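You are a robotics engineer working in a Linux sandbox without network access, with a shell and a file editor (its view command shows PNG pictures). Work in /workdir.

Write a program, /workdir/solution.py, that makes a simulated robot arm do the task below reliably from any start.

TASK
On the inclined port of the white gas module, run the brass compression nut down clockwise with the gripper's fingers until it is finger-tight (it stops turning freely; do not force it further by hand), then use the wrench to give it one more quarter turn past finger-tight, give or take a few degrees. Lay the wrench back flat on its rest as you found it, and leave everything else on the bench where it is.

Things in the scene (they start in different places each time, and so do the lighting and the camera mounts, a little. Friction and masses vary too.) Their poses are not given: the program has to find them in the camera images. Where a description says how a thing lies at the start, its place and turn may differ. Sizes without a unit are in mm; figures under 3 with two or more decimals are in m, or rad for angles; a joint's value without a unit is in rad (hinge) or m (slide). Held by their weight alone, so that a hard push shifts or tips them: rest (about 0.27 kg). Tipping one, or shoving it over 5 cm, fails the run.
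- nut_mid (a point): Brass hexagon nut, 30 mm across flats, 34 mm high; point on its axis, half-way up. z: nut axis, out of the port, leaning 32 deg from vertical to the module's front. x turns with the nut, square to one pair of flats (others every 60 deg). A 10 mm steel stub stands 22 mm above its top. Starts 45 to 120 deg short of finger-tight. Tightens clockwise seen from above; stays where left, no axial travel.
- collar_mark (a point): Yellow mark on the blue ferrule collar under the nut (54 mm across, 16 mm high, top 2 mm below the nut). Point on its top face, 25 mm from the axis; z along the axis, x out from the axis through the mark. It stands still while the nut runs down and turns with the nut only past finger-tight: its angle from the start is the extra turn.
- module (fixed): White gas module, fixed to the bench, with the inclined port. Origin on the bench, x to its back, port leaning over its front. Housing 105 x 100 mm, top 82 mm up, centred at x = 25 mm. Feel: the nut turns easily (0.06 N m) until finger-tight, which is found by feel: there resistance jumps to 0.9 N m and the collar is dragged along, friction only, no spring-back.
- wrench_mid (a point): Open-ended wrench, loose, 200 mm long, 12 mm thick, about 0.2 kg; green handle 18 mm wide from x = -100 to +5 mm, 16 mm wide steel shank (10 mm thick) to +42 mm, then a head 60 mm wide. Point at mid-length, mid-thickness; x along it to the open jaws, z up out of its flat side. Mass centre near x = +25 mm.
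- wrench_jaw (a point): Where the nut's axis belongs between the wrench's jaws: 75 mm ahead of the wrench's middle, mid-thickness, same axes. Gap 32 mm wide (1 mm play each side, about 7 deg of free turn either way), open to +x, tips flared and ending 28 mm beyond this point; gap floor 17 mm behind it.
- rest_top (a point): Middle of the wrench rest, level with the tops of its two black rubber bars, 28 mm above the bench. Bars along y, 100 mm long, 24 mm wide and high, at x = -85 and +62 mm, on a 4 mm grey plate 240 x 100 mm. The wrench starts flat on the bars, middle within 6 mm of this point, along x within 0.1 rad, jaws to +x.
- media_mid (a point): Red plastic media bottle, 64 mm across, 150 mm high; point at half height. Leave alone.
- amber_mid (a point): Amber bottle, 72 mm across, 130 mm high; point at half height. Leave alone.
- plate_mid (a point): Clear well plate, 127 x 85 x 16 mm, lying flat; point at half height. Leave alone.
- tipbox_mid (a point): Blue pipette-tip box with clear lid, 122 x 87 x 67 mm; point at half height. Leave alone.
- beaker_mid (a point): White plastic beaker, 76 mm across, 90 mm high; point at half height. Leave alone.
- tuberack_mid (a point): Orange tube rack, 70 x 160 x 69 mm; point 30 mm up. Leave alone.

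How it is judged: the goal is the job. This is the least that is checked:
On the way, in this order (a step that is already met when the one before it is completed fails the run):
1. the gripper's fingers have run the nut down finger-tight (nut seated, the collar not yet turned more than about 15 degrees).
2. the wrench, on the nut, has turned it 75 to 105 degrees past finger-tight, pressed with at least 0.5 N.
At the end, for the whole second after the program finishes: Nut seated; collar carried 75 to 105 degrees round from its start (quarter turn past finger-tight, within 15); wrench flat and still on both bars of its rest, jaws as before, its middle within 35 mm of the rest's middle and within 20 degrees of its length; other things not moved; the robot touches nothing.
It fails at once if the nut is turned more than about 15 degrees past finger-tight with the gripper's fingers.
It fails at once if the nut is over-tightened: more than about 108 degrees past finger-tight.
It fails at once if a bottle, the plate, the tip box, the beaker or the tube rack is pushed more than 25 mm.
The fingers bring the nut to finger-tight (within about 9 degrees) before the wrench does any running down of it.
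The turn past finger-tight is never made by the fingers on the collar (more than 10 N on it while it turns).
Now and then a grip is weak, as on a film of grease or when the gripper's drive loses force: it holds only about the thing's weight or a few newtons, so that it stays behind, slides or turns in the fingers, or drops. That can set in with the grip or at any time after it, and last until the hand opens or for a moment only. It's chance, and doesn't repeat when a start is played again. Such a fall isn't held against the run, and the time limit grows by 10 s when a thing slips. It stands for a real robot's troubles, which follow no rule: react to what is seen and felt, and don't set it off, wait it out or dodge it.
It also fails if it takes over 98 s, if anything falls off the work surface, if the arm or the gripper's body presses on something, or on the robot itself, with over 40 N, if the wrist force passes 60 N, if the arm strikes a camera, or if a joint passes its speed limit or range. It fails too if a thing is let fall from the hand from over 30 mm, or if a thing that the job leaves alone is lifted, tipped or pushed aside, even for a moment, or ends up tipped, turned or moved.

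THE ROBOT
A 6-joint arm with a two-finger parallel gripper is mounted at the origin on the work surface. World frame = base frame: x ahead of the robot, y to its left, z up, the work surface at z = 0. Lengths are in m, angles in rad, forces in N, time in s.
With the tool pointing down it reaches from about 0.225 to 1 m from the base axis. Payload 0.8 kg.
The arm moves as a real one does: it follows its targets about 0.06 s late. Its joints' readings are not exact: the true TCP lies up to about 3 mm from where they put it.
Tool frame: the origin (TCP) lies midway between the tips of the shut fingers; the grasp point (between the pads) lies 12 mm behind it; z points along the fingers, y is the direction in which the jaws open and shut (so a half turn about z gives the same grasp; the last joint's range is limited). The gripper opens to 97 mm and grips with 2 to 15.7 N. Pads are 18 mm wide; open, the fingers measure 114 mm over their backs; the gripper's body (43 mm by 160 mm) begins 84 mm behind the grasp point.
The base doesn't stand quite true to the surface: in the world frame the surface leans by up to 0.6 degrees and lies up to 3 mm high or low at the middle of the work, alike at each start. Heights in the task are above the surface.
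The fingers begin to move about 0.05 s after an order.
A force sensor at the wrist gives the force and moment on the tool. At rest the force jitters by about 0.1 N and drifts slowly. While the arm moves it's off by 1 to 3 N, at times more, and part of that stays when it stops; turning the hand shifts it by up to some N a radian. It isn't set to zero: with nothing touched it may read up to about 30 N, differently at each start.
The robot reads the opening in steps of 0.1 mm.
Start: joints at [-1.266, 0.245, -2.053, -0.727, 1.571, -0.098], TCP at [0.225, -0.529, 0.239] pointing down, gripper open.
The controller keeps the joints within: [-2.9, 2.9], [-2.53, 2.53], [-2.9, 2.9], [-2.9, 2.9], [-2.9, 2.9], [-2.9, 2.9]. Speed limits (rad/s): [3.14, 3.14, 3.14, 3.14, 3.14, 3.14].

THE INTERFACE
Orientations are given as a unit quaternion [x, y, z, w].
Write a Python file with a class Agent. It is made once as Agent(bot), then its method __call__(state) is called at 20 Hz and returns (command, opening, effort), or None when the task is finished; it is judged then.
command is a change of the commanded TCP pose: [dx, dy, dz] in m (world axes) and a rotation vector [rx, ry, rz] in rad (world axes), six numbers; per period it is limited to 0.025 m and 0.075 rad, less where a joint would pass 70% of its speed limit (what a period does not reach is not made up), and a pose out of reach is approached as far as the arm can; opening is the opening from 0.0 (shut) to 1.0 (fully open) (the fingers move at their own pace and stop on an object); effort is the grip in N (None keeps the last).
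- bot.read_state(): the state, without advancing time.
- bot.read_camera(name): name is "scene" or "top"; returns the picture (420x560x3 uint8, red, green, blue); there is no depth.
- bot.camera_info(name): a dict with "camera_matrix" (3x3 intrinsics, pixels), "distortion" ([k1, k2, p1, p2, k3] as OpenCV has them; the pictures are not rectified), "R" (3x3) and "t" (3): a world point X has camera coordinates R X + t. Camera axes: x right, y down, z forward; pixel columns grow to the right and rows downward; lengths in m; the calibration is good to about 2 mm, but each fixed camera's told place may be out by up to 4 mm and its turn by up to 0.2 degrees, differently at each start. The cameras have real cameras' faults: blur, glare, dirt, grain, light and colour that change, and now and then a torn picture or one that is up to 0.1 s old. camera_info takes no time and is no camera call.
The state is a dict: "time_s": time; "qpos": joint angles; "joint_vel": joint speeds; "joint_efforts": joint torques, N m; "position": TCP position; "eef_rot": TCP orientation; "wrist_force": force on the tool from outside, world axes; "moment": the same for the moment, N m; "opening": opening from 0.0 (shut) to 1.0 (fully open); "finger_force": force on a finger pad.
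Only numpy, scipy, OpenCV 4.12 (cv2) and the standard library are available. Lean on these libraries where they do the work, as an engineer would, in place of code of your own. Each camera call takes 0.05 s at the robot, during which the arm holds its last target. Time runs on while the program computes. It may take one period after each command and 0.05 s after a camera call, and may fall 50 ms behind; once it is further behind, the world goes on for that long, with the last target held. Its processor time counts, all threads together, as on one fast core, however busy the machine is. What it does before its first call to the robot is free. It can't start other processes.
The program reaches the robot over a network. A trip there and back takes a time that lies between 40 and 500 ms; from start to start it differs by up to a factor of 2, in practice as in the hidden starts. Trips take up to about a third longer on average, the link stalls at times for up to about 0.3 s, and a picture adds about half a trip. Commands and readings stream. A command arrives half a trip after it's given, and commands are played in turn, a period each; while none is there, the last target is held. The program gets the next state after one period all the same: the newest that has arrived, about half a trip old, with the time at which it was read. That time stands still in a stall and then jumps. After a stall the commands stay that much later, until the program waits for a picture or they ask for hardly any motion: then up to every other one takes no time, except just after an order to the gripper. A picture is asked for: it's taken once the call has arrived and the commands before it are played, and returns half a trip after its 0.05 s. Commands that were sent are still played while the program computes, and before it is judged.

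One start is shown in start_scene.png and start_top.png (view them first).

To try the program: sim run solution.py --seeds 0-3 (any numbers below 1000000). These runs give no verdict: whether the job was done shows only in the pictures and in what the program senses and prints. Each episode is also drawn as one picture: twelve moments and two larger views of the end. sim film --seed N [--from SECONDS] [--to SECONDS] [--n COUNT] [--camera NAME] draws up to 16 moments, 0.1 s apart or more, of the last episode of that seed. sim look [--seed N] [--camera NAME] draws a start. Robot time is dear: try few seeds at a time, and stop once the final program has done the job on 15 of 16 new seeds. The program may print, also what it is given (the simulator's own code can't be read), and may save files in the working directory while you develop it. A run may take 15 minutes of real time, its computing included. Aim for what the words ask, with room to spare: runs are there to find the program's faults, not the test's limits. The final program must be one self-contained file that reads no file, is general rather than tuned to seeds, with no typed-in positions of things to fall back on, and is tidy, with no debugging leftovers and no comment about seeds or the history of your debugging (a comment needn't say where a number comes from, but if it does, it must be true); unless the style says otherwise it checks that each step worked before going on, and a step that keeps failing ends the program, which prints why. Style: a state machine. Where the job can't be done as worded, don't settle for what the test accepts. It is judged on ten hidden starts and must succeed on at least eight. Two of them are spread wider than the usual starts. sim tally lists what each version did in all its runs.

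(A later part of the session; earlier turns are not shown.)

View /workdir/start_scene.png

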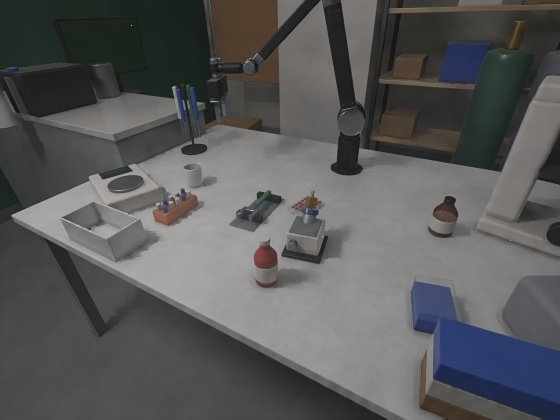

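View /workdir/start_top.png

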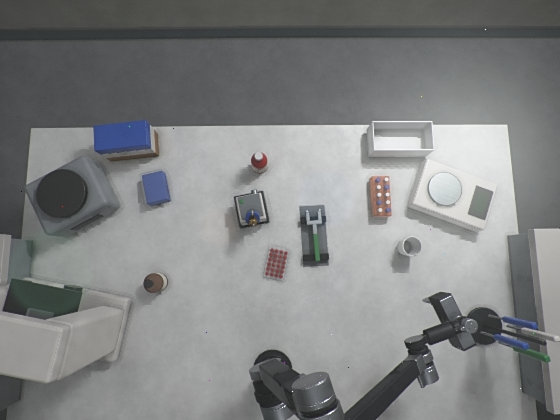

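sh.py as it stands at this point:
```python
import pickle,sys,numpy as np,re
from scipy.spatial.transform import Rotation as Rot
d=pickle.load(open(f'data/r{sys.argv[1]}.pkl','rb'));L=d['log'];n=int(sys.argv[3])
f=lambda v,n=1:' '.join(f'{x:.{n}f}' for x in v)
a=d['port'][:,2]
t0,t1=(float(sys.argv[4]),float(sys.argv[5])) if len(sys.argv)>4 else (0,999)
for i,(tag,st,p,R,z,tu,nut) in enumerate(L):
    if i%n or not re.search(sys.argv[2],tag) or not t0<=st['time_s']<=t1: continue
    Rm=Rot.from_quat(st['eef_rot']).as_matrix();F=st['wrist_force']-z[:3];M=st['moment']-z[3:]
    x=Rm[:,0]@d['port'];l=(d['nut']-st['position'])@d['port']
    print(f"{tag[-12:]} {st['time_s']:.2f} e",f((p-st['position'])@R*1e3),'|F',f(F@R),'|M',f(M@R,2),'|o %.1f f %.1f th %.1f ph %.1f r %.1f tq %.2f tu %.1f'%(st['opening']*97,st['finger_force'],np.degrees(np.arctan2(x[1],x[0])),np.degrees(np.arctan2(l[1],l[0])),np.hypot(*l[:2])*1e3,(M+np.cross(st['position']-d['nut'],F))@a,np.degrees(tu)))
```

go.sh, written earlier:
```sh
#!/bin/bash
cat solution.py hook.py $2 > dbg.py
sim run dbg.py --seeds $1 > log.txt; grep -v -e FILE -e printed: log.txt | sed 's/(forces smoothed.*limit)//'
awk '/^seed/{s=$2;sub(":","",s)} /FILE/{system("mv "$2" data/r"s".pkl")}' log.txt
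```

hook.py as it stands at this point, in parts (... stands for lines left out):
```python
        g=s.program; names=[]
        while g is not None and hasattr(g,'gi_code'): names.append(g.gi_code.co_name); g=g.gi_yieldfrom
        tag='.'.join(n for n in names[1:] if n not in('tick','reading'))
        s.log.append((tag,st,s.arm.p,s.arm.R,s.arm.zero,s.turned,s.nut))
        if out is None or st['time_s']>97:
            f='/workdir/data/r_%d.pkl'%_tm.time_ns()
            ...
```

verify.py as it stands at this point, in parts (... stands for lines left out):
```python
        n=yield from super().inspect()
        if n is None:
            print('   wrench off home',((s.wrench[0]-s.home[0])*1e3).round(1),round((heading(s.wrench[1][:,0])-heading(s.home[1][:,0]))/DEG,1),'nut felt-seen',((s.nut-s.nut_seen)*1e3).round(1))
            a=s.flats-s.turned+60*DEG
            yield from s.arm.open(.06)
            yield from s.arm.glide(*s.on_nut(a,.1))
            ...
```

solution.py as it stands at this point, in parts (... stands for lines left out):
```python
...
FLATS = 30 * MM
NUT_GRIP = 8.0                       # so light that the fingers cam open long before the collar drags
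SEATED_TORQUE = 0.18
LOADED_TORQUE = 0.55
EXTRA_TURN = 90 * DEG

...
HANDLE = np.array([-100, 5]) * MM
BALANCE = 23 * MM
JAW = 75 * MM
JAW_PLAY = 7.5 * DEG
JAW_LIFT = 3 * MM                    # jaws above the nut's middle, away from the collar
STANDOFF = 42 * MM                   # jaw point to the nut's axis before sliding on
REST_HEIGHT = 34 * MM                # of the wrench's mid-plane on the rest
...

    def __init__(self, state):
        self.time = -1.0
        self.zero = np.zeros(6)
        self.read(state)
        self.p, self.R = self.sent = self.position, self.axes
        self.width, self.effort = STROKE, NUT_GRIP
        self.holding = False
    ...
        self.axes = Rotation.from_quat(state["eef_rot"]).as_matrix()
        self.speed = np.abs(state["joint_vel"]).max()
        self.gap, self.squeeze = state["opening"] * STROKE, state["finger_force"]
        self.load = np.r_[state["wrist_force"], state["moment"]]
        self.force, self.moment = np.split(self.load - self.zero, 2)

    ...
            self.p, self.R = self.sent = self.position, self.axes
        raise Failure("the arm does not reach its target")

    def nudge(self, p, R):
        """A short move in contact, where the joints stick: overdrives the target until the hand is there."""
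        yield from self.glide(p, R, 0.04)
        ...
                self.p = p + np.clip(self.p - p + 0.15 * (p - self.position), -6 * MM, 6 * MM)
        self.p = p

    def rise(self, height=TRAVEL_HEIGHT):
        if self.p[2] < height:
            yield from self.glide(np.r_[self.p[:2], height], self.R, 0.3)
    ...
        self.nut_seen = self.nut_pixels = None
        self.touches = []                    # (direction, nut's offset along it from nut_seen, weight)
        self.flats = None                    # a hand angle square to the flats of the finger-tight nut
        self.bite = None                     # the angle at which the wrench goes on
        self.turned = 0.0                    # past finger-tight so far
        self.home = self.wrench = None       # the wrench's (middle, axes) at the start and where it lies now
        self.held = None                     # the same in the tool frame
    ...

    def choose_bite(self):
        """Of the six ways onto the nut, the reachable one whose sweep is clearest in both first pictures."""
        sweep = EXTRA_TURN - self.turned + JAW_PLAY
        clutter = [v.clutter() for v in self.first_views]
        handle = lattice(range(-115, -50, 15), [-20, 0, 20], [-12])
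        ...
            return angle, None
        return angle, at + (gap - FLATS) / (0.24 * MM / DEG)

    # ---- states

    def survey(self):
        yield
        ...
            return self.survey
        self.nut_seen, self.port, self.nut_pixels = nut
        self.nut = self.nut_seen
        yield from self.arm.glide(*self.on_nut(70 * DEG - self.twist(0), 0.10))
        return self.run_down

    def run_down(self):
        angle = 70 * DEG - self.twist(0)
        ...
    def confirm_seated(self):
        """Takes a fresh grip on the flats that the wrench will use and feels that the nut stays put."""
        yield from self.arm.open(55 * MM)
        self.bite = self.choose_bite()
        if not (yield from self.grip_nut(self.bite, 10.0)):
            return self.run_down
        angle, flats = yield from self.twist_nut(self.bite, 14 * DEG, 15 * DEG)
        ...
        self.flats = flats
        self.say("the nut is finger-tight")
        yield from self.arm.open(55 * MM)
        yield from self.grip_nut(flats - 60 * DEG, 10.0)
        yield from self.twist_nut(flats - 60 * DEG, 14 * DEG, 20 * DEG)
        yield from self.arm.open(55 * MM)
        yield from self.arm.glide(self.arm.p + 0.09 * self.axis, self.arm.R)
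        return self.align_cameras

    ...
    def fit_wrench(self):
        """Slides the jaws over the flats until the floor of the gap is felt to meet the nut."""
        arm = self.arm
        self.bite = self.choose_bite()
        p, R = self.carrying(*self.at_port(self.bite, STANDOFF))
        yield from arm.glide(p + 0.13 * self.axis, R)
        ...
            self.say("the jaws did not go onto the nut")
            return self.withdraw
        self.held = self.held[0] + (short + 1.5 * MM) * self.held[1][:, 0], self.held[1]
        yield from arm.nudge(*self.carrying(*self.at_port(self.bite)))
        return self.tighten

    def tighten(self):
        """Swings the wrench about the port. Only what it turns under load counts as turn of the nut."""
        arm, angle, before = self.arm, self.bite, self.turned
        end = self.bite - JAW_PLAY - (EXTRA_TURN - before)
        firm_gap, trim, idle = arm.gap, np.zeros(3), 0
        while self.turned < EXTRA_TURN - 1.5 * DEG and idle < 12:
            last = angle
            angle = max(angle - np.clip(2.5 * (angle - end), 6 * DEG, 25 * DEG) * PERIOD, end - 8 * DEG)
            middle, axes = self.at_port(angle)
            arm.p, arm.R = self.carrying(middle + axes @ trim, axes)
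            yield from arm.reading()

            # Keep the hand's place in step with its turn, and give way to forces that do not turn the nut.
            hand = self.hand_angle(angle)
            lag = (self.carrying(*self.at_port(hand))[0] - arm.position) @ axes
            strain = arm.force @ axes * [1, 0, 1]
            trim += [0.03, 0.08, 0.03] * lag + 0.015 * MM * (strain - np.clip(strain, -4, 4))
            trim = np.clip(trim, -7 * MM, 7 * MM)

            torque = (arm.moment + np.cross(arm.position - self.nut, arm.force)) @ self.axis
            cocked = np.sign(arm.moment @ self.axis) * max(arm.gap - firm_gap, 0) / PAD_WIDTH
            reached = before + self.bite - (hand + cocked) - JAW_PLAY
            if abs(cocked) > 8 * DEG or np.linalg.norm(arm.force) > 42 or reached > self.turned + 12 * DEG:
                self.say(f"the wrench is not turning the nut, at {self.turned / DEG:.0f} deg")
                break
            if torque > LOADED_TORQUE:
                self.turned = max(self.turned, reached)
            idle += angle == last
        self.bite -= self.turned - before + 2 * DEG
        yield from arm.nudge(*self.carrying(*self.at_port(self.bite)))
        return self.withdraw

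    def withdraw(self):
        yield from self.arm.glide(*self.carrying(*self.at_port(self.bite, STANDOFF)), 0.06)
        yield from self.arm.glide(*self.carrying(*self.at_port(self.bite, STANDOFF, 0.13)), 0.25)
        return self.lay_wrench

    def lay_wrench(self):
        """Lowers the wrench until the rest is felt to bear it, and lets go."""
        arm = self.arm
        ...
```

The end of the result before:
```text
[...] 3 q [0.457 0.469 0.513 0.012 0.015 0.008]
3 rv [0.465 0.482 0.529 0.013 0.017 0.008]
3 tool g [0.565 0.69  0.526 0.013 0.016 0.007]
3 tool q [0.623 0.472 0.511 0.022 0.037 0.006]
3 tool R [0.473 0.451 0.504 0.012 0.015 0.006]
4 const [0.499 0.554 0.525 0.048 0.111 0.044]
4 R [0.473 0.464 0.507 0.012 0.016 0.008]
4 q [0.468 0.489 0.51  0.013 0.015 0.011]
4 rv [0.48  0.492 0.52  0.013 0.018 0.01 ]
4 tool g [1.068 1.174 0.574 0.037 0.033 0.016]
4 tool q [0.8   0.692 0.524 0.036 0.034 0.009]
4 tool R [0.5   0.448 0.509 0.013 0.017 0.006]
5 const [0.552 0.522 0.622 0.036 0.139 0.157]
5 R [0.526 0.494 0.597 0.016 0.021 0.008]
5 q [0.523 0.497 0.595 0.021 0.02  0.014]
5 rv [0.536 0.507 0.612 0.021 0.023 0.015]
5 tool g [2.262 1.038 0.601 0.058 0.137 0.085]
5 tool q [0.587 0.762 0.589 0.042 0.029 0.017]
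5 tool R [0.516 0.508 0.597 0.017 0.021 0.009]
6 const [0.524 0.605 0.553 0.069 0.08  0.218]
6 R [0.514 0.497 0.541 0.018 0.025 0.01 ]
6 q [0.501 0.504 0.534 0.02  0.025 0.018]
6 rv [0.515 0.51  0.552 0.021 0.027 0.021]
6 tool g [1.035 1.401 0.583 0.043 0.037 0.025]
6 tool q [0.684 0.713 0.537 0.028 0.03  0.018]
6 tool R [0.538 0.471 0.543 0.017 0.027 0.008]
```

```bash
cd /workdir; python3 sh.py 5 'fit_wrench|withdraw' 2 58 58.9;python3 sh.py 5 'fit_wrench|withdraw' 2 76.5 77.9; python3 - <<'E'
s=open('solution.py').read()
a=s.index("    def nudge(self");b=s.index("    def rise(self")
s=s[:a]+s[b:]
s=s.replace('''        yield from arm.nudge(*self.carrying(*self.at_port(self.bite)))
        return self.tighten''','''        return self.tighten''')
s=s.replace('''        self.zero = np.zeros(6)
''','''        self.zero = np.zeros(6)
        self.drift = np.zeros((9, 3))        # of the moment reading, linear in the tool's axes
''')
s=s.replace('''state["wrist_force"], state["moment"]]''','''state["wrist_force"], state["moment"] - self.axes.ravel() @ self.drift]''')
s=s.replace('''    def rise(self''','''    def learn_drift(self, motion):
        """Follows a motion through free space and fits how turning the hand shifts the moment reading."""
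        self.drift, samples = np.zeros((9, 3)), []
        for _ in motion:
            yield
            if self.fresh and self.axes[:, 2] @ self.R[:, 2] > np.cos(1 * DEG):
                samples.append(np.r_[self.axes.ravel(), self.load[3:]])
        axes, moments = np.split(samples - np.mean(samples, 0), [9], 1)
        self.drift = np.linalg.lstsq(axes, moments, rcond=0.1)[0]

    def rise(self''')
s=s.replace('''        yield from self.arm.glide(*self.on_nut(70 * DEG - self.twist(0), 0.10))
        return self.run_down
''','''        return self.approach

    def approach(self):
        """Comes down to the nut, winding the empty hand back through the turn that it is about to make."""
        self.arm.width = 65 * MM
        yield from self.arm.glide(*self.on_nut(-90 * DEG - self.twist(0), 0.10))
        yield from self.arm.learn_drift(self.arm.glide(*self.on_nut(70 * DEG - self.twist(0), 0.015)))
        return self.run_down
''')
s=s.replace('''        yield from self.grip_nut(flats - 60 * DEG, 10.0)
        yield from self.twist_nut(flats - 60 * DEG, 14 * DEG, 20 * DEG)
        yield from self.arm.open(55 * MM)
''','')
s=s.replace("JAW_PLAY = 7.5 * DEG\n",'''FREE_PLAY = 6 * DEG                  # how far the jaws lead the nut's flats: still loose,
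TOUCH_PLAY = 10.5 * DEG              # at TOUCH_TORQUE,
LOADED_PLAY = 17.5 * DEG             # and while they drag the collar round
''').replace("LOADED_TORQUE = 0.55","TOUCH_TORQUE = 0.28\nLOADED_TORQUE = 0.55").replace("self.turned + JAW_PLAY","self.turned + LOADED_PLAY")
a=s.index("    def tighten(self)");b=s.index("    def lay_wrench")
s=s[:a]+'''    def tighten(self):
        """Swings the wrench about the port. Only what it turns under load counts as turn of the nut."""
        arm, firm_gap = self.arm, self.arm.gap
        for _ in self.swing(self.bite - (EXTRA_TURN - self.turned) - LOADED_PLAY, 28 * DEG):
            yield from arm.reading()
            lead, torque = self.bite - self.wrench_angle(), self.nut_torque()
            if arm.gap > firm_gap + 3 * MM or np.linalg.norm(arm.force) > 42 or lead > LOADED_PLAY + 10 * DEG:
                self.say(f"the wrench is not turning the nut, at {self.turned / DEG:.0f} deg")
                yield from self.rock_free(3)
                return self.withdraw
            if torque > LOADED_TORQUE:
                self.advance(max(lead - LOADED_PLAY, 0))
            if self.turned > EXTRA_TURN - 1.5 * DEG:
                break
        yield from self.rock_free(3)
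        return self.gauge

    def gauge(self):
        """Brings the freed jaws lightly up against the nut: that seats it again and shows how far it has come."""
        torques = [0.0]
        for _ in self.swing(self.bite - TOUCH_PLAY - 8 * DEG, 8 * DEG):
            yield from self.arm.reading()
            torques.append(self.nut_torque())
            if min(torques[-2:]) > TOUCH_TORQUE:
                self.advance(self.bite - self.wrench_angle() - TOUCH_PLAY)
                self.say(f"the nut is felt {self.turned / DEG:.0f} deg past finger-tight")
                break
        if not self.tightened:
            return self.tighten
        yield from self.rock_free(1)
        return self.withdraw

    def withdraw(self):
        yield from self.arm.glide(*self.carrying(*self.at_port(self.angle, STANDOFF)), 0.06)
        yield from self.arm.glide(*self.carrying(*self.at_port(self.angle, STANDOFF, 0.13)), 0.25)
        return self.lay_wrench

'''+s[b:]
s=s.replace('''    # ---- states
''','''    # ---- working the wrench

    def wrench_angle(self):
        """The wrench's angle about the port; it yields in the fingers, so where they are counts most."""
        return self.hand_angle(self.angle) * 0.25 + 0.75 * (
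            self.angle + wrap(heading((self.nut - self.arm.position) @ self.port) - self.angle))

    def nut_torque(self):
        return (self.arm.moment + np.cross(self.arm.position - self.nut, self.arm.force)) @ self.axis

    def advance(self, angle):
        self.turned += angle
        self.bite -= angle

    def swing(self, goal, rate):
        """Steps the target clockwise about the port, slowing near the goal and ending a little beyond it."""
        arm, trim, idle = self.arm, np.zeros(3), 0
        while idle < 10:
            step = np.clip(2.5 * (self.angle - goal), 7 * DEG, rate) * PERIOD
            if self.angle > goal - 8 * DEG:
                self.angle -= step
            else:
                idle += 1
            middle, axes = self.at_port(self.angle)
            arm.p, arm.R = self.carrying(middle + axes @ trim, axes)
            yield
            # The joints stick: keep the hand's place in step with its turn, and give way to idle forces.
            lag = (self.carrying(*self.at_port(self.hand_angle(self.angle)))[0] - arm.position) @ axes
            strain = arm.force @ axes * [1, 0, 1]
            trim += [0.03, 0.08, 0.03] * lag + 0.015 * MM * (strain - np.clip(strain, -4, 4))
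            trim = np.clip(trim, -7 * MM, 7 * MM)

    def rock_free(self, strokes):
        """Loaded jaws wedge on the nut's corners; easing back and rocking the handle lets them go."""
        self.angle = self.bite - FREE_PLAY
        middle, axes = self.at_port(self.angle, 2 * MM)
        raised = axes @ turn(EY, 15 * DEG)
        level = self.carrying(middle, axes)
        yield from self.arm.glide(*level, 0.05)
        for _ in range(strokes):
            yield from self.arm.glide(*self.carrying(middle + JAW * (axes - raised)[:, 0], raised), 0.06)
            yield from self.arm.glide(*level, 0.06)
        yield from self.arm.settle()

    # ---- states
''')
s=s.replace('''        self.bite = self.choose_bite()
        p, R =''','''        self.bite = self.angle = self.choose_bite()
        p, R =''')
s=s.replace('''# the angle at which the wrench goes on
''','''# the wrench's angle when it is square to the flats that it uses
        self.angle = None                    # its commanded angle
''')
open('solution.py','w').write(s)
s=open('hook.py').read()
s=s.replace("s.arm.zero,","s.arm.zero+np.r_[0,0,0,s.arm.axes.ravel()@s.arm.drift],")
open('hook.py','w').write(s)
s=open('verify.py').read()
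s=s.replace("a=s.flats-s.turned+60*DEG","a=s.flats-s.turned+64*DEG").replace("20*DEG,15","30*DEG,15")
open('verify.py','w').write(s)
E
./go.sh 4-5 verify.py; for s in 4 5; do  python3 sh.py $s 'tighten$' 3|head -7; python3 sh.py $s 'tighten$' 1|tail -1; python3 sh.py $s 'rock|gauge|withdraw' 4|head -44;python3 sh.py $s 'inspect.twist' 3; done
```

```text
fit_wrench 58.05 e 5.3 -0.5 1.2 |F -0.9 0.6 0.0 |M -0.22 -0.29 0.13 |o 15.9 f 15.7 th -34.3 ph -33.9 r 66.5 tq -0.09 tu 71.9
wrench.probe 58.16 e 5.5 -0.4 0.2 |F -3.4 0.5 -1.1 |M -0.22 -0.65 0.14 |o 15.9 f 15.7 th -34.3 ph -33.9 r 64.9 tq -0.11 tu 71.9
thdraw.glide 58.27 e -1.6 -0.3 -0.7 |F -7.4 1.9 -2.5 |M -0.40 -1.21 0.14 |o 15.9 f 15.7 th -34.3 ph -34.0 r 63.9 tq -0.02 tu 71.9
thdraw.glide 58.36 e -5.8 -0.2 -2.3 |F -7.8 1.2 -2.1 |M -0.28 -1.38 0.10 |o 15.9 f 15.7 th -34.3 ph -34.1 r 63.2 tq -0.02 tu 71.9
thdraw.glide 58.47 e -10.8 0.0 -2.8 |F -4.4 2.7 -0.4 |M -0.55 -0.77 0.24 |o 15.9 f 15.7 th -34.3 ph -34.3 r 63.3 tq -0.05 tu 71.9
thdraw.glide 58.53 e -16.4 -0.1 -3.8 |F 0.7 1.5 -1.0 |M -0.26 0.27 0.17 |o 15.9 f 15.7 th -34.3 ph -34.2 r 63.6 tq -0.05 tu 71.9
thdraw.glide 58.67 e -16.1 -0.1 -4.3 |F 1.2 2.0 0.3 |M -0.44 0.17 0.23 |o 15.9 f 15.7 th -34.3 ph -34.2 r 69.7 tq -0.05 tu 71.9
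thdraw.glide 58.76 e -14.4 0.1 -3.2 |F 0.3 2.3 -0.6 |M -0.33 0.08 0.17 |o 15.9 f 15.7 th -34.3 ph -34.3 r 76.3 tq 0.04 tu 71.9
thdraw.glide 58.85 e -12.2 1.0 -2.3 |F -0.7 -0.3 -0.3 |M 0.01 -0.08 0.00 |o 15.9 f 15.7 th -34.2 ph -35.0 r 82.0 tq -0.03 tu 71.9
fit_wrench 76.53 e 5.2 0.2 2.3 |F -0.7 0.5 0.3 |M -0.02 -0.07 0.01 |o 15.9 f 15.7 th -34.3 ph -34.4 r 83.3 tq 0.03 tu 71.9
fit_wrench 76.65 e 5.0 0.0 1.9 |F -0.3 0.1 0.0 |M -0.02 -0.08 0.02 |o 15.9 f 15.7 th -34.3 ph -34.3 r 80.5 tq -0.01 tu 71.9
fit_wrench 76.75 e 5.0 -0.0 1.9 |F -0.4 0.3 0.3 |M -0.01 -0.09 0.04 |o 15.9 f 15.7 th -34.3 ph -34.3 r 77.9 tq -0.01 tu 71.9
fit_wrench 76.83 e 5.9 -0.1 2.0 |F -1.9 0.0 0.4 |M -0.06 -0.33 0.08 |o 15.9 f 15.7 th -34.3 ph -34.2 r 76.2 tq -0.08 tu 71.9
fit_wrench 76.92 e 6.6 -0.5 1.9 |F -1.1 1.4 0.6 |M -0.24 -0.21 0.14 |o 15.9 f 15.7 th -34.3 ph -33.9 r 74.2 tq -0.04 tu 71.9
fit_wrench 77.05 e 5.3 -0.4 1.8 |F -1.0 1.4 0.1 |M -0.25 -0.24 0.16 |o 15.9 f 15.7 th -34.3 ph -33.9 r 70.3 tq -0.06 tu 71.9
fit_wrench 77.14 e 5.3 -0.4 1.4 |F -1.4 1.7 0.3 |M -0.27 -0.27 0.14 |o 15.9 f 15.7 th -34.3 ph -33.9 r 67.7 tq -0.02 tu 71.9
fit_wrench 77.25 e 4.9 -0.5 0.7 |F -1.9 1.5 -0.2 |M -0.24 -0.42 0.14 |o 15.9 f 15.7 th -34.3 ph -33.9 r 64.8 tq -0.04 tu 71.9
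wrench.probe 77.35 e 4.7 -0.4 0.1 |F -5.6 2.0 -0.8 |M -0.36 -0.95 0.14 |o 15.9 f 15.7 th -34.3 ph -34.0 r 63.6 tq -0.02 tu 71.9
thdraw.glide 77.45 e -1.6 -0.3 -1.1 |F -6.3 1.2 -1.5 |M -0.23 -1.06 0.07 |o 15.9 f 15.7 th -34.3 ph -34.0 r 62.9 tq 0.01 tu 71.9
thdraw.glide 77.53 e -5.9 -0.2 -2.2 |F -5.6 1.2 -1.8 |M -0.31 -0.93 0.12 |o 15.9 f 15.7 th -34.3 ph -34.1 r 61.9 tq -0.04 tu 71.9
thdraw.glide 77.65 e -10.8 -0.0 -2.8 |F -3.5 2.6 -0.8 |M -0.50 -0.59 0.24 |o 15.9 f 15.7 th -34.3 ph -34.3 r 61.8 tq -0.05 tu 71.9
thdraw.glide 77.75 e -15.8 -0.2 -3.6 |F 4.4 1.7 -1.9 |M -0.29 0.84 0.13 |o 15.9 f 15.7 th -34.3 ph -34.1 r 62.4 tq -0.01 tu 71.9
thdraw.glide 77.83 e -17.0 -0.1 -3.9 |F 2.0 2.7 -0.1 |M -0.42 0.18 0.20 |o 15.9 f 15.7 th -34.3 ph -34.2 r 66.8 tq 0.01 tu 71.9
seed 4: ran (52.84 s, 0.12 s of it while the program computed)
  peaks : {'wrist_N': 20.62, 'joint_speed': 0.46}
    [ 14.9 s] the nut is finger-tight
    [ 34.8 s] the nut is felt 90 deg past finger-tight
       wrench off home [-3.3  2.   0. ] 1.2 nut felt-seen [ 2.7 -0.6  1.8]
       FELT TURN 89.3 bite 93
    [ 51.5 s] done: 90 deg past finger-tight, wrench back on its rest
seed 5: ran (54.58 s, 0.08 s of it while the program computed)
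  peaks : {'wrist_N': 20.62, 'joint_speed': 0.47}
    [ 14.2 s] the nut is finger-tight
    [ 35.5 s] the nut is felt 90 deg past finger-tight
       wrench off home [-1.8  1.5  0. ] -0.4 nut felt-seen [2.1 1.  1.2]
       FELT TURN 88.8 bite 38
    [ 53.2 s] done: 90 deg past finger-tight, wrench back on its rest
seed 4 drawn, picture: /workdir/pics/film_20_4.png
seed 5 drawn, picture: /workdir/pics/film_20_5.png
2 run
tighten 25.98 e -1.7 -3.3 0.3 |F -6.9 -0.0 -3.7 |M 0.05 -1.15 -0.04 |o 15.9 f 15.7 th 92.7 ph 93.5 r 53.0 tq 0.01 tu 0.0
tighten 26.18 e -2.6 -7.3 0.2 |F -8.2 -0.9 -3.5 |M 0.25 -1.43 -0.10 |o 15.9 f 15.7 th 92.3 ph 93.5 r 52.9 tq -0.01 tu 0.0
tighten 26.33 e -2.3 -8.6 -0.0 |F -3.7 -4.4 -0.6 |M 0.64 -0.55 -0.27 |o 15.9 f 15.8 th 88.2 ph 90.1 r 53.5 tq 0.01 tu 0.0
tighten 26.48 e -2.3 -8.6 -0.4 |F -3.0 -3.8 -0.6 |M 0.62 -0.50 -0.26 |o 15.9 f 15.8 th 84.2 ph 85.6 r 53.5 tq 0.04 tu 0.0
tighten 26.62 e -3.1 -9.7 -0.1 |F -1.8 0.8 0.2 |M -0.04 -0.36 -0.40 |o 16.1 f 16.1 th 80.0 ph 82.3 r 53.0 tq 0.43 tu 0.0
tighten 26.77 e -4.2 -12.4 0.4 |F -0.7 4.2 1.1 |M -0.70 -0.16 -0.37 |o 16.6 f 16.4 th 75.7 ph 80.2 r 52.4 tq 0.59 tu 0.0
tighten 26.93 e -5.5 -15.4 0.9 |F 0.4 8.3 1.0 |M -1.44 0.04 -0.40 |o 17.2 f 17.0 th 71.1 ph 78.1 r 51.8 tq 0.82 tu 0.0
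tighten 30.28 e -5.3 -8.4 -1.8 |F 8.5 14.3 -1.7 |M -2.42 1.61 -0.10 |o 15.9 f 15.7 th -13.3 ph -12.8 r 53.1 tq 0.88 tu 88.2
k_free.glide 30.38 e -4.9 -6.4 -1.8 |F 7.8 14.5 -1.4 |M -2.46 1.55 -0.11 |o 15.9 f 15.7 th -14.0 ph -13.5 r 53.1 tq 0.89 tu 88.5
k_free.glide 30.58 e -3.8 1.8 -1.7 |F 4.8 16.7 -1.9 |M -2.92 0.98 0.11 |o 15.9 f 15.7 th -13.3 ph -13.9 r 53.2 tq 0.75 tu 88.5
k_free.glide 30.77 e -3.7 8.1 -0.3 |F 4.3 8.1 2.6 |M -1.22 0.71 0.38 |o 16.5 f 16.2 th -8.0 ph -12.0 r 53.5 tq 0.02 tu 88.5
k_free.glide 30.98 e -3.6 4.3 -2.1 |F 4.2 4.7 3.0 |M -0.58 0.72 0.28 |o 16.5 f 15.8 th -2.7 ph -6.4 r 53.5 tq -0.03 tu 88.5
k_free.glide 31.18 e -5.1 1.5 -11.7 |F 15.8 3.2 -3.6 |M -0.48 2.91 0.22 |o 16.1 f 15.6 th -1.7 ph -3.3 r 55.3 tq 0.04 tu 88.5
k_free.glide 31.38 e 1.9 0.9 -2.4 |F 2.6 3.3 1.1 |M -0.42 0.70 0.06 |o 16.1 f 15.6 th -1.6 ph -2.6 r 60.0 tq 0.23 tu 88.5
k_free.glide 31.57 e 0.9 1.7 10.8 |F -10.3 4.7 -1.5 |M -0.70 -1.75 0.06 |o 16.1 f 15.7 th -1.8 ph -3.5 r 57.2 tq 0.26 tu 88.5
k_free.glide 31.78 e -2.1 1.3 -0.1 |F -2.5 3.2 -1.8 |M -0.60 -0.22 0.11 |o 16.1 f 15.6 th -2.0 ph -3.1 r 54.7 tq 0.09 tu 88.5
k_free.glide 31.98 e 1.9 0.3 -14.8 |F 1.3 3.3 0.4 |M -0.45 0.32 0.22 |o 15.9 f 15.7 th -1.3 ph -2.0 r 62.7 tq 0.09 tu 88.5
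k_free.glide 32.17 e 5.8 0.3 -3.1 |F -0.4 2.3 1.4 |M -0.34 -0.01 0.11 |o 15.9 f 15.7 th -1.3 ph -2.0 r 64.1 tq 0.12 tu 88.5
k_free.glide 32.38 e -0.8 1.5 11.4 |F -10.4 4.8 -0.2 |M -0.71 -1.79 0.10 |o 16.1 f 15.8 th -1.8 ph -3.3 r 55.5 tq 0.21 tu 88.5
k_free.glide 32.58 e -2.6 1.2 0.7 |F -2.7 3.3 -3.2 |M -0.53 -0.26 0.15 |o 15.9 f 15.7 th -2.0 ph -3.0 r 54.2 tq 0.06 tu 88.5
k_free.glide 32.78 e 1.9 0.1 -14.4 |F 0.3 2.0 -0.5 |M -0.29 0.19 0.14 |o 15.9 f 15.7 th -1.3 ph -1.8 r 62.7 tq 0.05 tu 88.5
k_free.glide 32.98 e 5.1 0.2 -1.8 |F -1.1 2.5 0.5 |M -0.26 -0.01 0.09 |o 15.9 f 15.7 th -1.3 ph -2.0 r 63.0 tq 0.13 tu 88.5
k_free.glide 33.16 e -0.7 1.5 12.6 |F -10.6 3.5 0.2 |M -0.75 -1.91 0.10 |o 16.1 f 15.8 th -1.8 ph -3.3 r 55.6 tq 0.14 tu 88.5
_free.settle 33.38 e -2.5 1.0 3.7 |F -3.4 3.0 -2.8 |M -0.45 -0.40 0.11 |o 15.9 f 15.7 th -2.0 ph -2.8 r 54.0 tq 0.05 tu 88.5
gauge 33.58 e -0.3 0.3 -0.4 |F -1.0 1.5 -0.1 |M -0.21 -0.19 0.08 |o 15.9 f 15.7 th -2.0 ph -2.5 r 54.3 tq 0.00 tu 88.5
gauge 33.78 e -0.2 -1.4 -0.3 |F 0.6 -1.1 0.3 |M 0.26 -0.00 -0.08 |o 15.9 f 15.6 th -2.2 ph -2.2 r 54.4 tq 0.02 tu 88.5
gauge 33.84 e -0.0 -2.1 -0.4 |F 1.6 -3.1 0.6 |M 0.55 0.25 -0.12 |o 15.9 f 15.7 th -2.7 ph -2.3 r 54.6 tq -0.04 tu 88.5
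gauge 34.18 e 0.9 -2.9 -0.1 |F 1.4 -3.3 0.9 |M 0.71 0.25 -0.23 |o 15.9 f 15.8 th -3.9 ph -3.0 r 55.5 tq 0.05 tu 88.5
gauge 34.37 e 0.9 -3.6 0.0 |F -0.3 -2.5 1.3 |M 0.57 -0.07 -0.23 |o 15.9 f 15.8 th -5.0 ph -4.1 r 55.4 tq 0.09 tu 88.5
gauge 34.58 e 0.8 -3.8 0.0 |F -1.2 -1.2 0.7 |M 0.26 -0.34 -0.25 |o 15.9 f 15.8 th -6.6 ph -5.8 r 55.2 tq 0.18 tu 88.5
k_free.glide 34.78 e 0.3 -2.7 0.0 |F -3.1 0.5 0.8 |M -0.10 -0.50 -0.28 |o 15.9 f 15.8 th -8.3 ph -7.5 r 54.8 tq 0.30 tu 89.9
k_free.glide 34.98 e -2.4 5.5 0.0 |F -3.4 3.3 0.7 |M -0.46 -0.62 -0.28 |o 15.9 f 15.8 th -9.9 ph -8.9 r 54.4 tq 0.47 tu 89.9
k_free.glide 35.17 e -3.8 4.4 -5.7 |F -2.9 5.5 3.1 |M -0.79 -0.69 0.50 |o 16.2 f 16.1 th -5.4 ph -7.8 r 54.3 tq -0.09 tu 89.9
k_free.glide 35.38 e -3.2 1.2 -11.3 |F 1.6 3.4 -0.4 |M -0.47 0.53 0.19 |o 16.1 f 15.6 th -3.2 ph -4.4 r 57.8 tq 0.13 tu 89.9
k_free.glide 35.58 e 1.7 1.2 8.1 |F -1.5 2.7 1.8 |M -0.49 -0.26 0.09 |o 16.1 f 15.7 th -3.2 ph -4.4 r 57.8 tq 0.14 tu 89.9
k_free.glide 35.77 e -2.4 2.4 17.2 |F -15.4 4.7 -4.5 |M -0.90 -2.84 0.01 |o 16.2 f 15.8 th -3.4 ph -5.7 r 54.2 tq 0.28 tu 89.9
_free.settle 35.98 e -3.6 2.1 6.0 |F -8.4 5.3 -4.4 |M -0.82 -1.33 0.20 |o 16.1 f 15.8 th -3.6 ph -5.4 r 53.0 tq 0.10 tu 89.9
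_free.settle 36.17 e -3.9 1.7 2.7 |F -5.1 3.2 -3.6 |M -0.57 -0.76 0.18 |o 16.1 f 15.7 th -3.6 ph -5.1 r 52.7 tq -0.00 tu 89.9
_free.settle 36.38 e -3.9 1.7 2.7 |F -5.0 3.1 -3.3 |M -0.58 -0.75 0.18 |o 16.1 f 15.7 th -3.6 ph -5.1 r 52.7 tq -0.00 tu 89.9
thdraw.glide 36.58 e -6.0 1.7 2.2 |F -5.3 3.0 -3.2 |M -0.58 -0.76 0.19 |o 16.1 f 15.7 th -3.6 ph -5.1 r 52.7 tq -0.02 tu 89.9
thdraw.glide 36.77 e -13.2 1.4 0.5 |F 0.4 3.6 -2.4 |M -0.61 0.23 0.17 |o 15.9 f 15.7 th -3.6 ph -4.7 r 53.2 tq 0.05 tu 89.9
thdraw.glide 36.98 e -14.3 1.0 -0.8 |F 1.3 0.9 0.6 |M -0.16 0.17 0.05 |o 15.9 f 15.6 th -3.4 ph -4.1 r 63.0 tq 0.02 tu 89.9
thdraw.glide 37.18 e -10.7 0.4 -0.2 |F -0.5 -0.2 0.6 |M 0.04 0.01 -0.00 |o 15.9 f 15.6 th -3.2 ph -3.5 r 77.4 tq -0.02 tu 89.9
thdraw.glide 37.27 e -14.0 0.3 -0.0 |F -0.8 0.1 -0.3 |M 0.04 0.04 -0.01 |o 15.9 f 15.6 th -3.2 ph -3.4 r 82.0 tq 0.01 tu 89.9
thdraw.glide 37.58 e -7.6 -0.0 -1.1 |F -0.0 0.1 0.7 |M 0.06 0.11 -0.02 |o 15.9 f 15.6 th -3.2 ph -3.2 r 90.6 tq 0.01 tu 89.9
thdraw.glide 37.78 e -6.5 -0.4 -29.1 |F -0.1 0.3 0.3 |M 0.04 0.09 0.00 |o 15.9 f 15.6 th -3.2 ph -2.9 r 96.6 tq 0.02 tu 89.9
thdraw.glide 37.98 e -11.5 -0.8 -69.2 |F -0.5 0.2 0.9 |M 0.04 0.10 -0.01 |o 15.9 f 15.6 th -3.2 ph -2.7 r 98.5 tq 0.02 tu 89.9
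thdraw.glide 38.18 e -12.0 -0.5 -72.0 |F -0.7 0.5 0.1 |M 0.03 0.11 -0.02 |o 15.9 f 15.6 th -3.2 ph -2.9 r 98.5 tq 0.06 tu 89.9
ct.twist_nut 50.32 e 0.3 -0.1 -0.2 |F -1.5 -2.1 -2.0 |M 0.32 -0.24 0.06 |o 30.6 f 8.0 th 66.8 ph 89.3 r 0.3 tq -0.06 tu 89.9
ct.twist_nut 50.47 e 0.3 -0.1 -0.2 |F -1.5 -2.2 -2.0 |M 0.30 -0.23 -0.07 |o 30.6 f 8.0 th 66.6 ph 89.2 r 0.3 tq 0.07 tu 89.9
ct.twist_nut 50.60 e 0.3 -0.1 -0.2 |F -2.7 -2.3 -1.6 |M 0.32 -0.45 -0.07 |o 30.2 f 8.0 th 64.6 ph 82.8 r 0.4 tq 0.07 tu 89.9
ct.twist_nut 50.76 e 0.3 -0.1 -0.2 |F -2.7 -1.6 -1.2 |M 0.26 -0.40 -0.31 |o 30.3 f 8.1 th 62.3 ph 81.1 r 0.4 tq 0.31 tu 89.9
ct.twist_nut 50.92 e 0.3 -0.1 -0.2 |F -1.7 -2.4 -0.5 |M 0.29 -0.31 -0.31 |o 30.8 f 8.0 th 59.8 ph 78.3 r 0.3 tq 0.31 tu 89.9
ct.twist_nut 51.06 e 0.3 -0.1 -0.2 |F -1.8 -1.6 -0.2 |M 0.31 -0.32 -0.31 |o 31.4 f 8.0 th 57.7 ph 76.3 r 0.3 tq 0.31 tu 89.9
tighten 26.16 e -1.7 -2.9 0.2 |F -7.7 -1.0 -2.0 |M 0.08 -1.42 -0.03 |o 15.9 f 15.7 th 37.5 ph 37.9 r 53.1 tq -0.05 tu 0.0
tighten 26.30 e -2.5 -6.8 0.3 |F -8.6 -3.4 -1.2 |M 0.52 -1.59 -0.14 |o 15.9 f 15.7 th 36.9 ph 37.8 r 53.0 tq -0.10 tu 0.0
tighten 26.46 e -3.2 -9.8 2.0 |F -6.2 -4.0 2.8 |M 0.62 -1.29 -0.30 |o 16.1 f 16.0 th 32.9 ph 36.3 r 53.0 tq 0.04 tu 0.0
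tighten 26.60 e -4.0 -11.4 3.3 |F -8.3 -2.8 2.2 |M 0.39 -1.68 -0.32 |o 16.3 f 16.1 th 28.9 ph 33.0 r 52.7 tq 0.09 tu 0.0
tighten 26.76 e -4.6 -11.8 3.9 |F -7.4 0.5 2.2 |M -0.15 -1.49 -0.28 |o 16.3 f 16.1 th 24.4 ph 28.4 r 52.4 tq 0.24 tu 0.0
tighten 26.91 e -5.8 -14.3 4.6 |F -6.1 4.8 2.1 |M -0.99 -1.29 -0.28 |o 16.8 f 16.3 th 20.3 ph 26.0 r 51.9 tq 0.46 tu 0.0
tighten 27.05 e -7.2 -17.4 5.3 |F -4.7 10.1 2.9 |M -1.80 -1.04 -0.31 |o 17.4 f 16.6 th 16.3 ph 23.8 r 51.4 tq 0.75 tu 0.0
tighten 30.54 e -6.7 -8.7 0.4 |F 9.1 13.4 -4.3 |M -2.55 1.88 -0.09 |o 15.9 f 15.7 th -68.4 ph -68.0 r 53.2 tq 0.82 tu 88.3
k_free.glide 30.81 e -5.8 -4.7 0.2 |F 8.7 13.6 -4.2 |M -2.57 1.75 -0.11 |o 15.9 f 15.7 th -69.8 ph -69.3 r 53.2 tq 0.83 tu 89.3
k_free.glide 31.01 e -4.4 4.2 -0.6 |F 6.7 15.7 -4.4 |M -2.95 1.31 0.05 |o 15.9 f 15.7 th -69.6 ph -69.7 r 53.2 tq 0.73 tu 89.3
k_free.glide 31.21 e -4.0 10.0 0.3 |F 3.1 12.4 1.2 |M -2.16 0.51 0.35 |o 16.6 f 16.0 th -64.4 ph -68.8 r 53.6 tq 0.27 tu 89.3
k_free.glide 31.41 e -4.2 8.3 -1.4 |F 1.4 4.5 6.4 |M -0.80 0.10 0.43 |o 17.4 f 16.3 th -58.9 ph -66.5 r 53.7 tq -0.13 tu 89.3
k_free.glide 31.60 e -6.1 3.5 -11.2 |F 8.9 1.7 -3.6 |M -0.37 1.94 0.23 |o 16.6 f 15.2 th -57.4 ph -61.3 r 55.0 tq -0.07 tu 89.3
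k_free.glide 31.80 e 0.4 0.3 0.0 |F 5.7 2.1 3.7 |M -0.37 1.19 -0.04 |o 15.9 f 15.7 th -57.6 ph -57.9 r 58.0 tq 0.23 tu 89.3
k_free.glide 32.00 e 0.4 2.1 14.7 |F -10.3 4.7 4.0 |M -0.91 -1.65 -0.04 |o 16.1 f 15.8 th -57.7 ph -59.7 r 57.0 tq 0.34 tu 89.3
k_free.glide 32.21 e -1.2 2.1 1.8 |F -7.4 3.3 -1.5 |M -0.94 -1.07 0.25 |o 16.2 f 15.7 th -57.6 ph -59.8 r 55.8 tq 0.03 tu 89.3
k_free.glide 32.41 e -2.9 -0.1 -13.4 |F 2.1 1.4 -1.9 |M -0.31 0.69 0.11 |o 15.9 f 15.7 th -57.5 ph -57.5 r 58.5 tq 0.05 tu 89.3
k_free.glide 32.60 e 4.2 -0.0 -1.1 |F 0.1 1.7 1.4 |M -0.43 0.10 0.02 |o 15.9 f 15.7 th -57.6 ph -57.7 r 61.9 tq 0.17 tu 89.3
k_free.glide 32.81 e 1.8 2.5 14.9 |F -13.8 4.4 -2.8 |M -1.00 -2.55 -0.02 |o 16.2 f 15.9 th -57.7 ph -60.1 r 58.4 tq 0.32 tu 89.3
k_free.glide 32.98 e -1.7 2.2 3.4 |F -7.1 3.4 -1.3 |M -0.91 -1.19 0.21 |o 16.2 f 15.7 th -57.6 ph -60.0 r 55.2 tq 0.07 tu 89.3
k_free.glide 33.21 e -2.6 0.3 -13.7 |F 0.5 -1.0 0.1 |M 0.03 0.22 -0.02 |o 15.9 f 15.5 th -57.5 ph -58.0 r 58.9 tq -0.04 tu 89.3
k_free.glide 33.40 e 3.9 0.4 -1.0 |F 0.1 1.8 -0.3 |M -0.35 0.11 -0.01 |o 15.9 f 15.6 th -57.5 ph -58.0 r 61.6 tq 0.18 tu 89.3
k_free.glide 33.61 e -0.7 2.5 15.2 |F -9.6 4.7 -2.4 |M -1.08 -1.87 -0.02 |o 16.2 f 15.9 th -57.7 ph -60.3 r 55.9 tq 0.31 tu 89.3
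_free.settle 33.80 e -2.6 2.2 7.0 |F -4.9 4.4 -2.4 |M -0.83 -0.94 0.12 |o 16.2 f 15.6 th -57.6 ph -60.0 r 54.1 tq 0.13 tu 89.3
_free.settle 33.94 e -2.8 1.7 1.5 |F -1.5 1.7 -2.3 |M -0.53 -0.13 0.13 |o 16.2 f 15.5 th -57.6 ph -59.5 r 53.8 tq -0.04 tu 89.3
_free.settle 34.21 e -3.0 1.6 1.7 |F -1.8 0.8 -1.2 |M -0.33 -0.22 0.12 |o 16.1 f 15.4 th -57.6 ph -59.4 r 53.7 tq -0.08 tu 89.3
_free.settle 34.41 e -2.9 1.5 1.8 |F 0.3 0.3 -0.6 |M -0.25 0.14 0.11 |o 16.1 f 15.4 th -57.6 ph -59.3 r 53.8 tq -0.09 tu 89.3
gauge 34.61 e -0.8 0.1 1.8 |F 1.9 -0.1 -1.0 |M -0.18 0.44 0.08 |o 16.1 f 15.4 th -57.6 ph -59.0 r 54.0 tq -0.08 tu 89.3
gauge 34.80 e -0.3 -1.7 1.5 |F 1.7 -2.9 -1.5 |M 0.37 0.42 -0.12 |o 15.9 f 15.7 th -59.0 ph -58.6 r 54.5 tq -0.04 tu 89.3
gauge 35.01 e 0.1 -2.4 0.7 |F 1.9 -2.4 -2.1 |M 0.35 0.57 -0.15 |o 15.9 f 15.7 th -60.7 ph -59.7 r 54.9 tq 0.02 tu 89.3
gauge 35.20 e 0.4 -3.2 -0.1 |F 1.2 -0.5 -2.5 |M 0.05 0.47 -0.19 |o 15.9 f 15.8 th -62.2 ph -60.9 r 55.2 tq 0.17 tu 89.3
gauge 35.39 e 0.5 -4.2 -1.1 |F 0.9 0.8 -3.4 |M -0.20 0.42 -0.23 |o 16.1 f 15.8 th -63.8 ph -62.0 r 55.3 tq 0.27 tu 89.3
k_free.glide 35.59 e -0.3 0.4 -2.0 |F 1.1 3.0 -3.5 |M -0.58 0.43 -0.26 |o 16.2 f 15.9 th -65.5 ph -63.1 r 55.2 tq 0.42 tu 90.2
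k_free.glide 35.79 e -2.0 5.0 -2.3 |F -1.4 7.5 -2.2 |M -1.55 -0.09 0.11 |o 15.9 f 15.7 th -63.9 ph -63.8 r 55.0 tq 0.33 tu 90.2
k_free.glide 36.00 e -3.9 3.6 -9.5 |F 3.9 5.0 0.6 |M -0.95 0.66 0.52 |o 16.5 f 16.1 th -58.9 ph -62.3 r 55.6 tq -0.08 tu 90.2
k_free.glide 36.21 e 3.0 0.9 -9.5 |F 1.0 1.0 -0.0 |M -0.29 0.32 0.06 |o 15.9 f 15.6 th -58.6 ph -59.3 r 63.2 tq 0.08 tu 90.2
k_free.glide 36.41 e 4.9 1.6 9.1 |F -4.2 5.0 2.9 |M -0.97 -0.56 -0.02 |o 16.1 f 15.8 th -58.7 ph -60.1 r 61.2 tq 0.41 tu 90.2
_free.settle 36.60 e 0.8 3.0 9.5 |F -9.4 5.1 -3.2 |M -1.10 -1.76 0.09 |o 16.3 f 15.8 th -58.7 ph -61.6 r 57.5 tq 0.23 tu 90.2
_free.settle 36.78 e -0.2 2.4 0.5 |F -3.5 3.2 -2.2 |M -0.77 -0.46 0.14 |o 16.2 f 15.4 th -58.6 ph -61.0 r 56.5 tq 0.05 tu 90.2
thdraw.glide 37.01 e -4.2 2.4 0.1 |F -5.3 3.3 -2.7 |M -0.82 -0.79 0.15 |o 16.2 f 15.5 th -58.6 ph -61.0 r 56.4 tq 0.05 tu 90.2
thdraw.glide 37.19 e -13.4 2.3 -0.7 |F -0.4 2.3 -1.6 |M -0.61 0.05 0.14 |o 16.2 f 15.4 th -58.6 ph -60.9 r 56.6 tq 0.01 tu 90.2
thdraw.glide 37.19 e -25.0 2.3 -1.1 |F -0.4 2.3 -1.6 |M -0.60 0.05 0.15 |o 16.2 f 15.4 th -58.6 ph -60.9 r 56.6 tq 0.01 tu 90.2
thdraw.glide 37.60 e -24.3 0.8 -1.2 |F -0.4 -0.1 0.1 |M -0.12 -0.01 0.06 |o 15.9 f 15.5 th -58.5 ph -59.2 r 67.6 tq -0.06 tu 90.2
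thdraw.glide 37.79 e -17.7 0.5 -0.3 |F -0.4 0.2 0.1 |M -0.11 0.05 0.04 |o 15.9 f 15.5 th -58.5 ph -58.9 r 79.7 tq -0.01 tu 90.2
thdraw.glide 38.00 e -8.4 0.5 -11.6 |F -0.7 -0.4 0.2 |M -0.13 0.05 0.01 |o 15.9 f 15.5 th -58.5 ph -58.9 r 90.2 tq -0.04 tu 90.2
thdraw.glide 38.21 e -5.8 0.3 -52.0 |F 0.0 0.1 0.2 |M -0.11 0.06 0.01 |o 15.9 f 15.5 th -58.5 ph -58.8 r 96.5 tq 0.01 tu 90.2
thdraw.glide 38.41 e -6.9 0.5 -91.7 |F 0.2 -0.6 2.0 |M -0.12 0.10 0.01 |o 15.9 f 15.5 th -58.6 ph -58.8 r 99.0 tq -0.06 tu 90.2
thdraw.glide 38.61 e -4.3 2.1 -81.8 |F 0.9 -0.0 0.9 |M -0.10 0.08 0.01 |o 15.9 f 15.5 th -58.4 ph -59.7 r 100.7 tq -0.00 tu 90.2
ct.twist_nut 52.06 e -0.1 -0.2 -0.3 |F -1.7 -1.7 -3.2 |M 0.31 -0.31 0.03 |o 30.5 f 8.0 th 11.4 ph 118.3 r 0.2 tq -0.03 tu 90.2
ct.twist_nut 52.21 e -0.1 -0.2 -0.3 |F -1.1 -1.6 -2.2 |M 0.26 -0.21 -0.04 |o 30.5 f 8.0 th 11.1 ph 127.8 r 0.2 tq 0.04 tu 90.2
ct.twist_nut 52.34 e -0.0 -0.2 -0.3 |F -2.1 -1.7 -1.5 |M 0.23 -0.34 -0.18 |o 30.1 f 8.0 th 9.2 ph 99.5 r 0.2 tq 0.18 tu 90.2
ct.twist_nut 52.52 e -0.1 -0.2 -0.2 |F -2.6 -1.8 2.4 |M 0.31 -0.40 -0.29 |o 30.6 f 8.0 th 6.4 ph 114.9 r 0.2 tq 0.29 tu 90.2
ct.twist_nut 52.67 e -0.2 -0.2 -0.0 |F -2.5 -2.0 3.7 |M 0.30 -0.44 -0.30 |o 31.1 f 8.0 th 4.3 ph 137.0 r 0.3 tq 0.30 tu 90.2
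```

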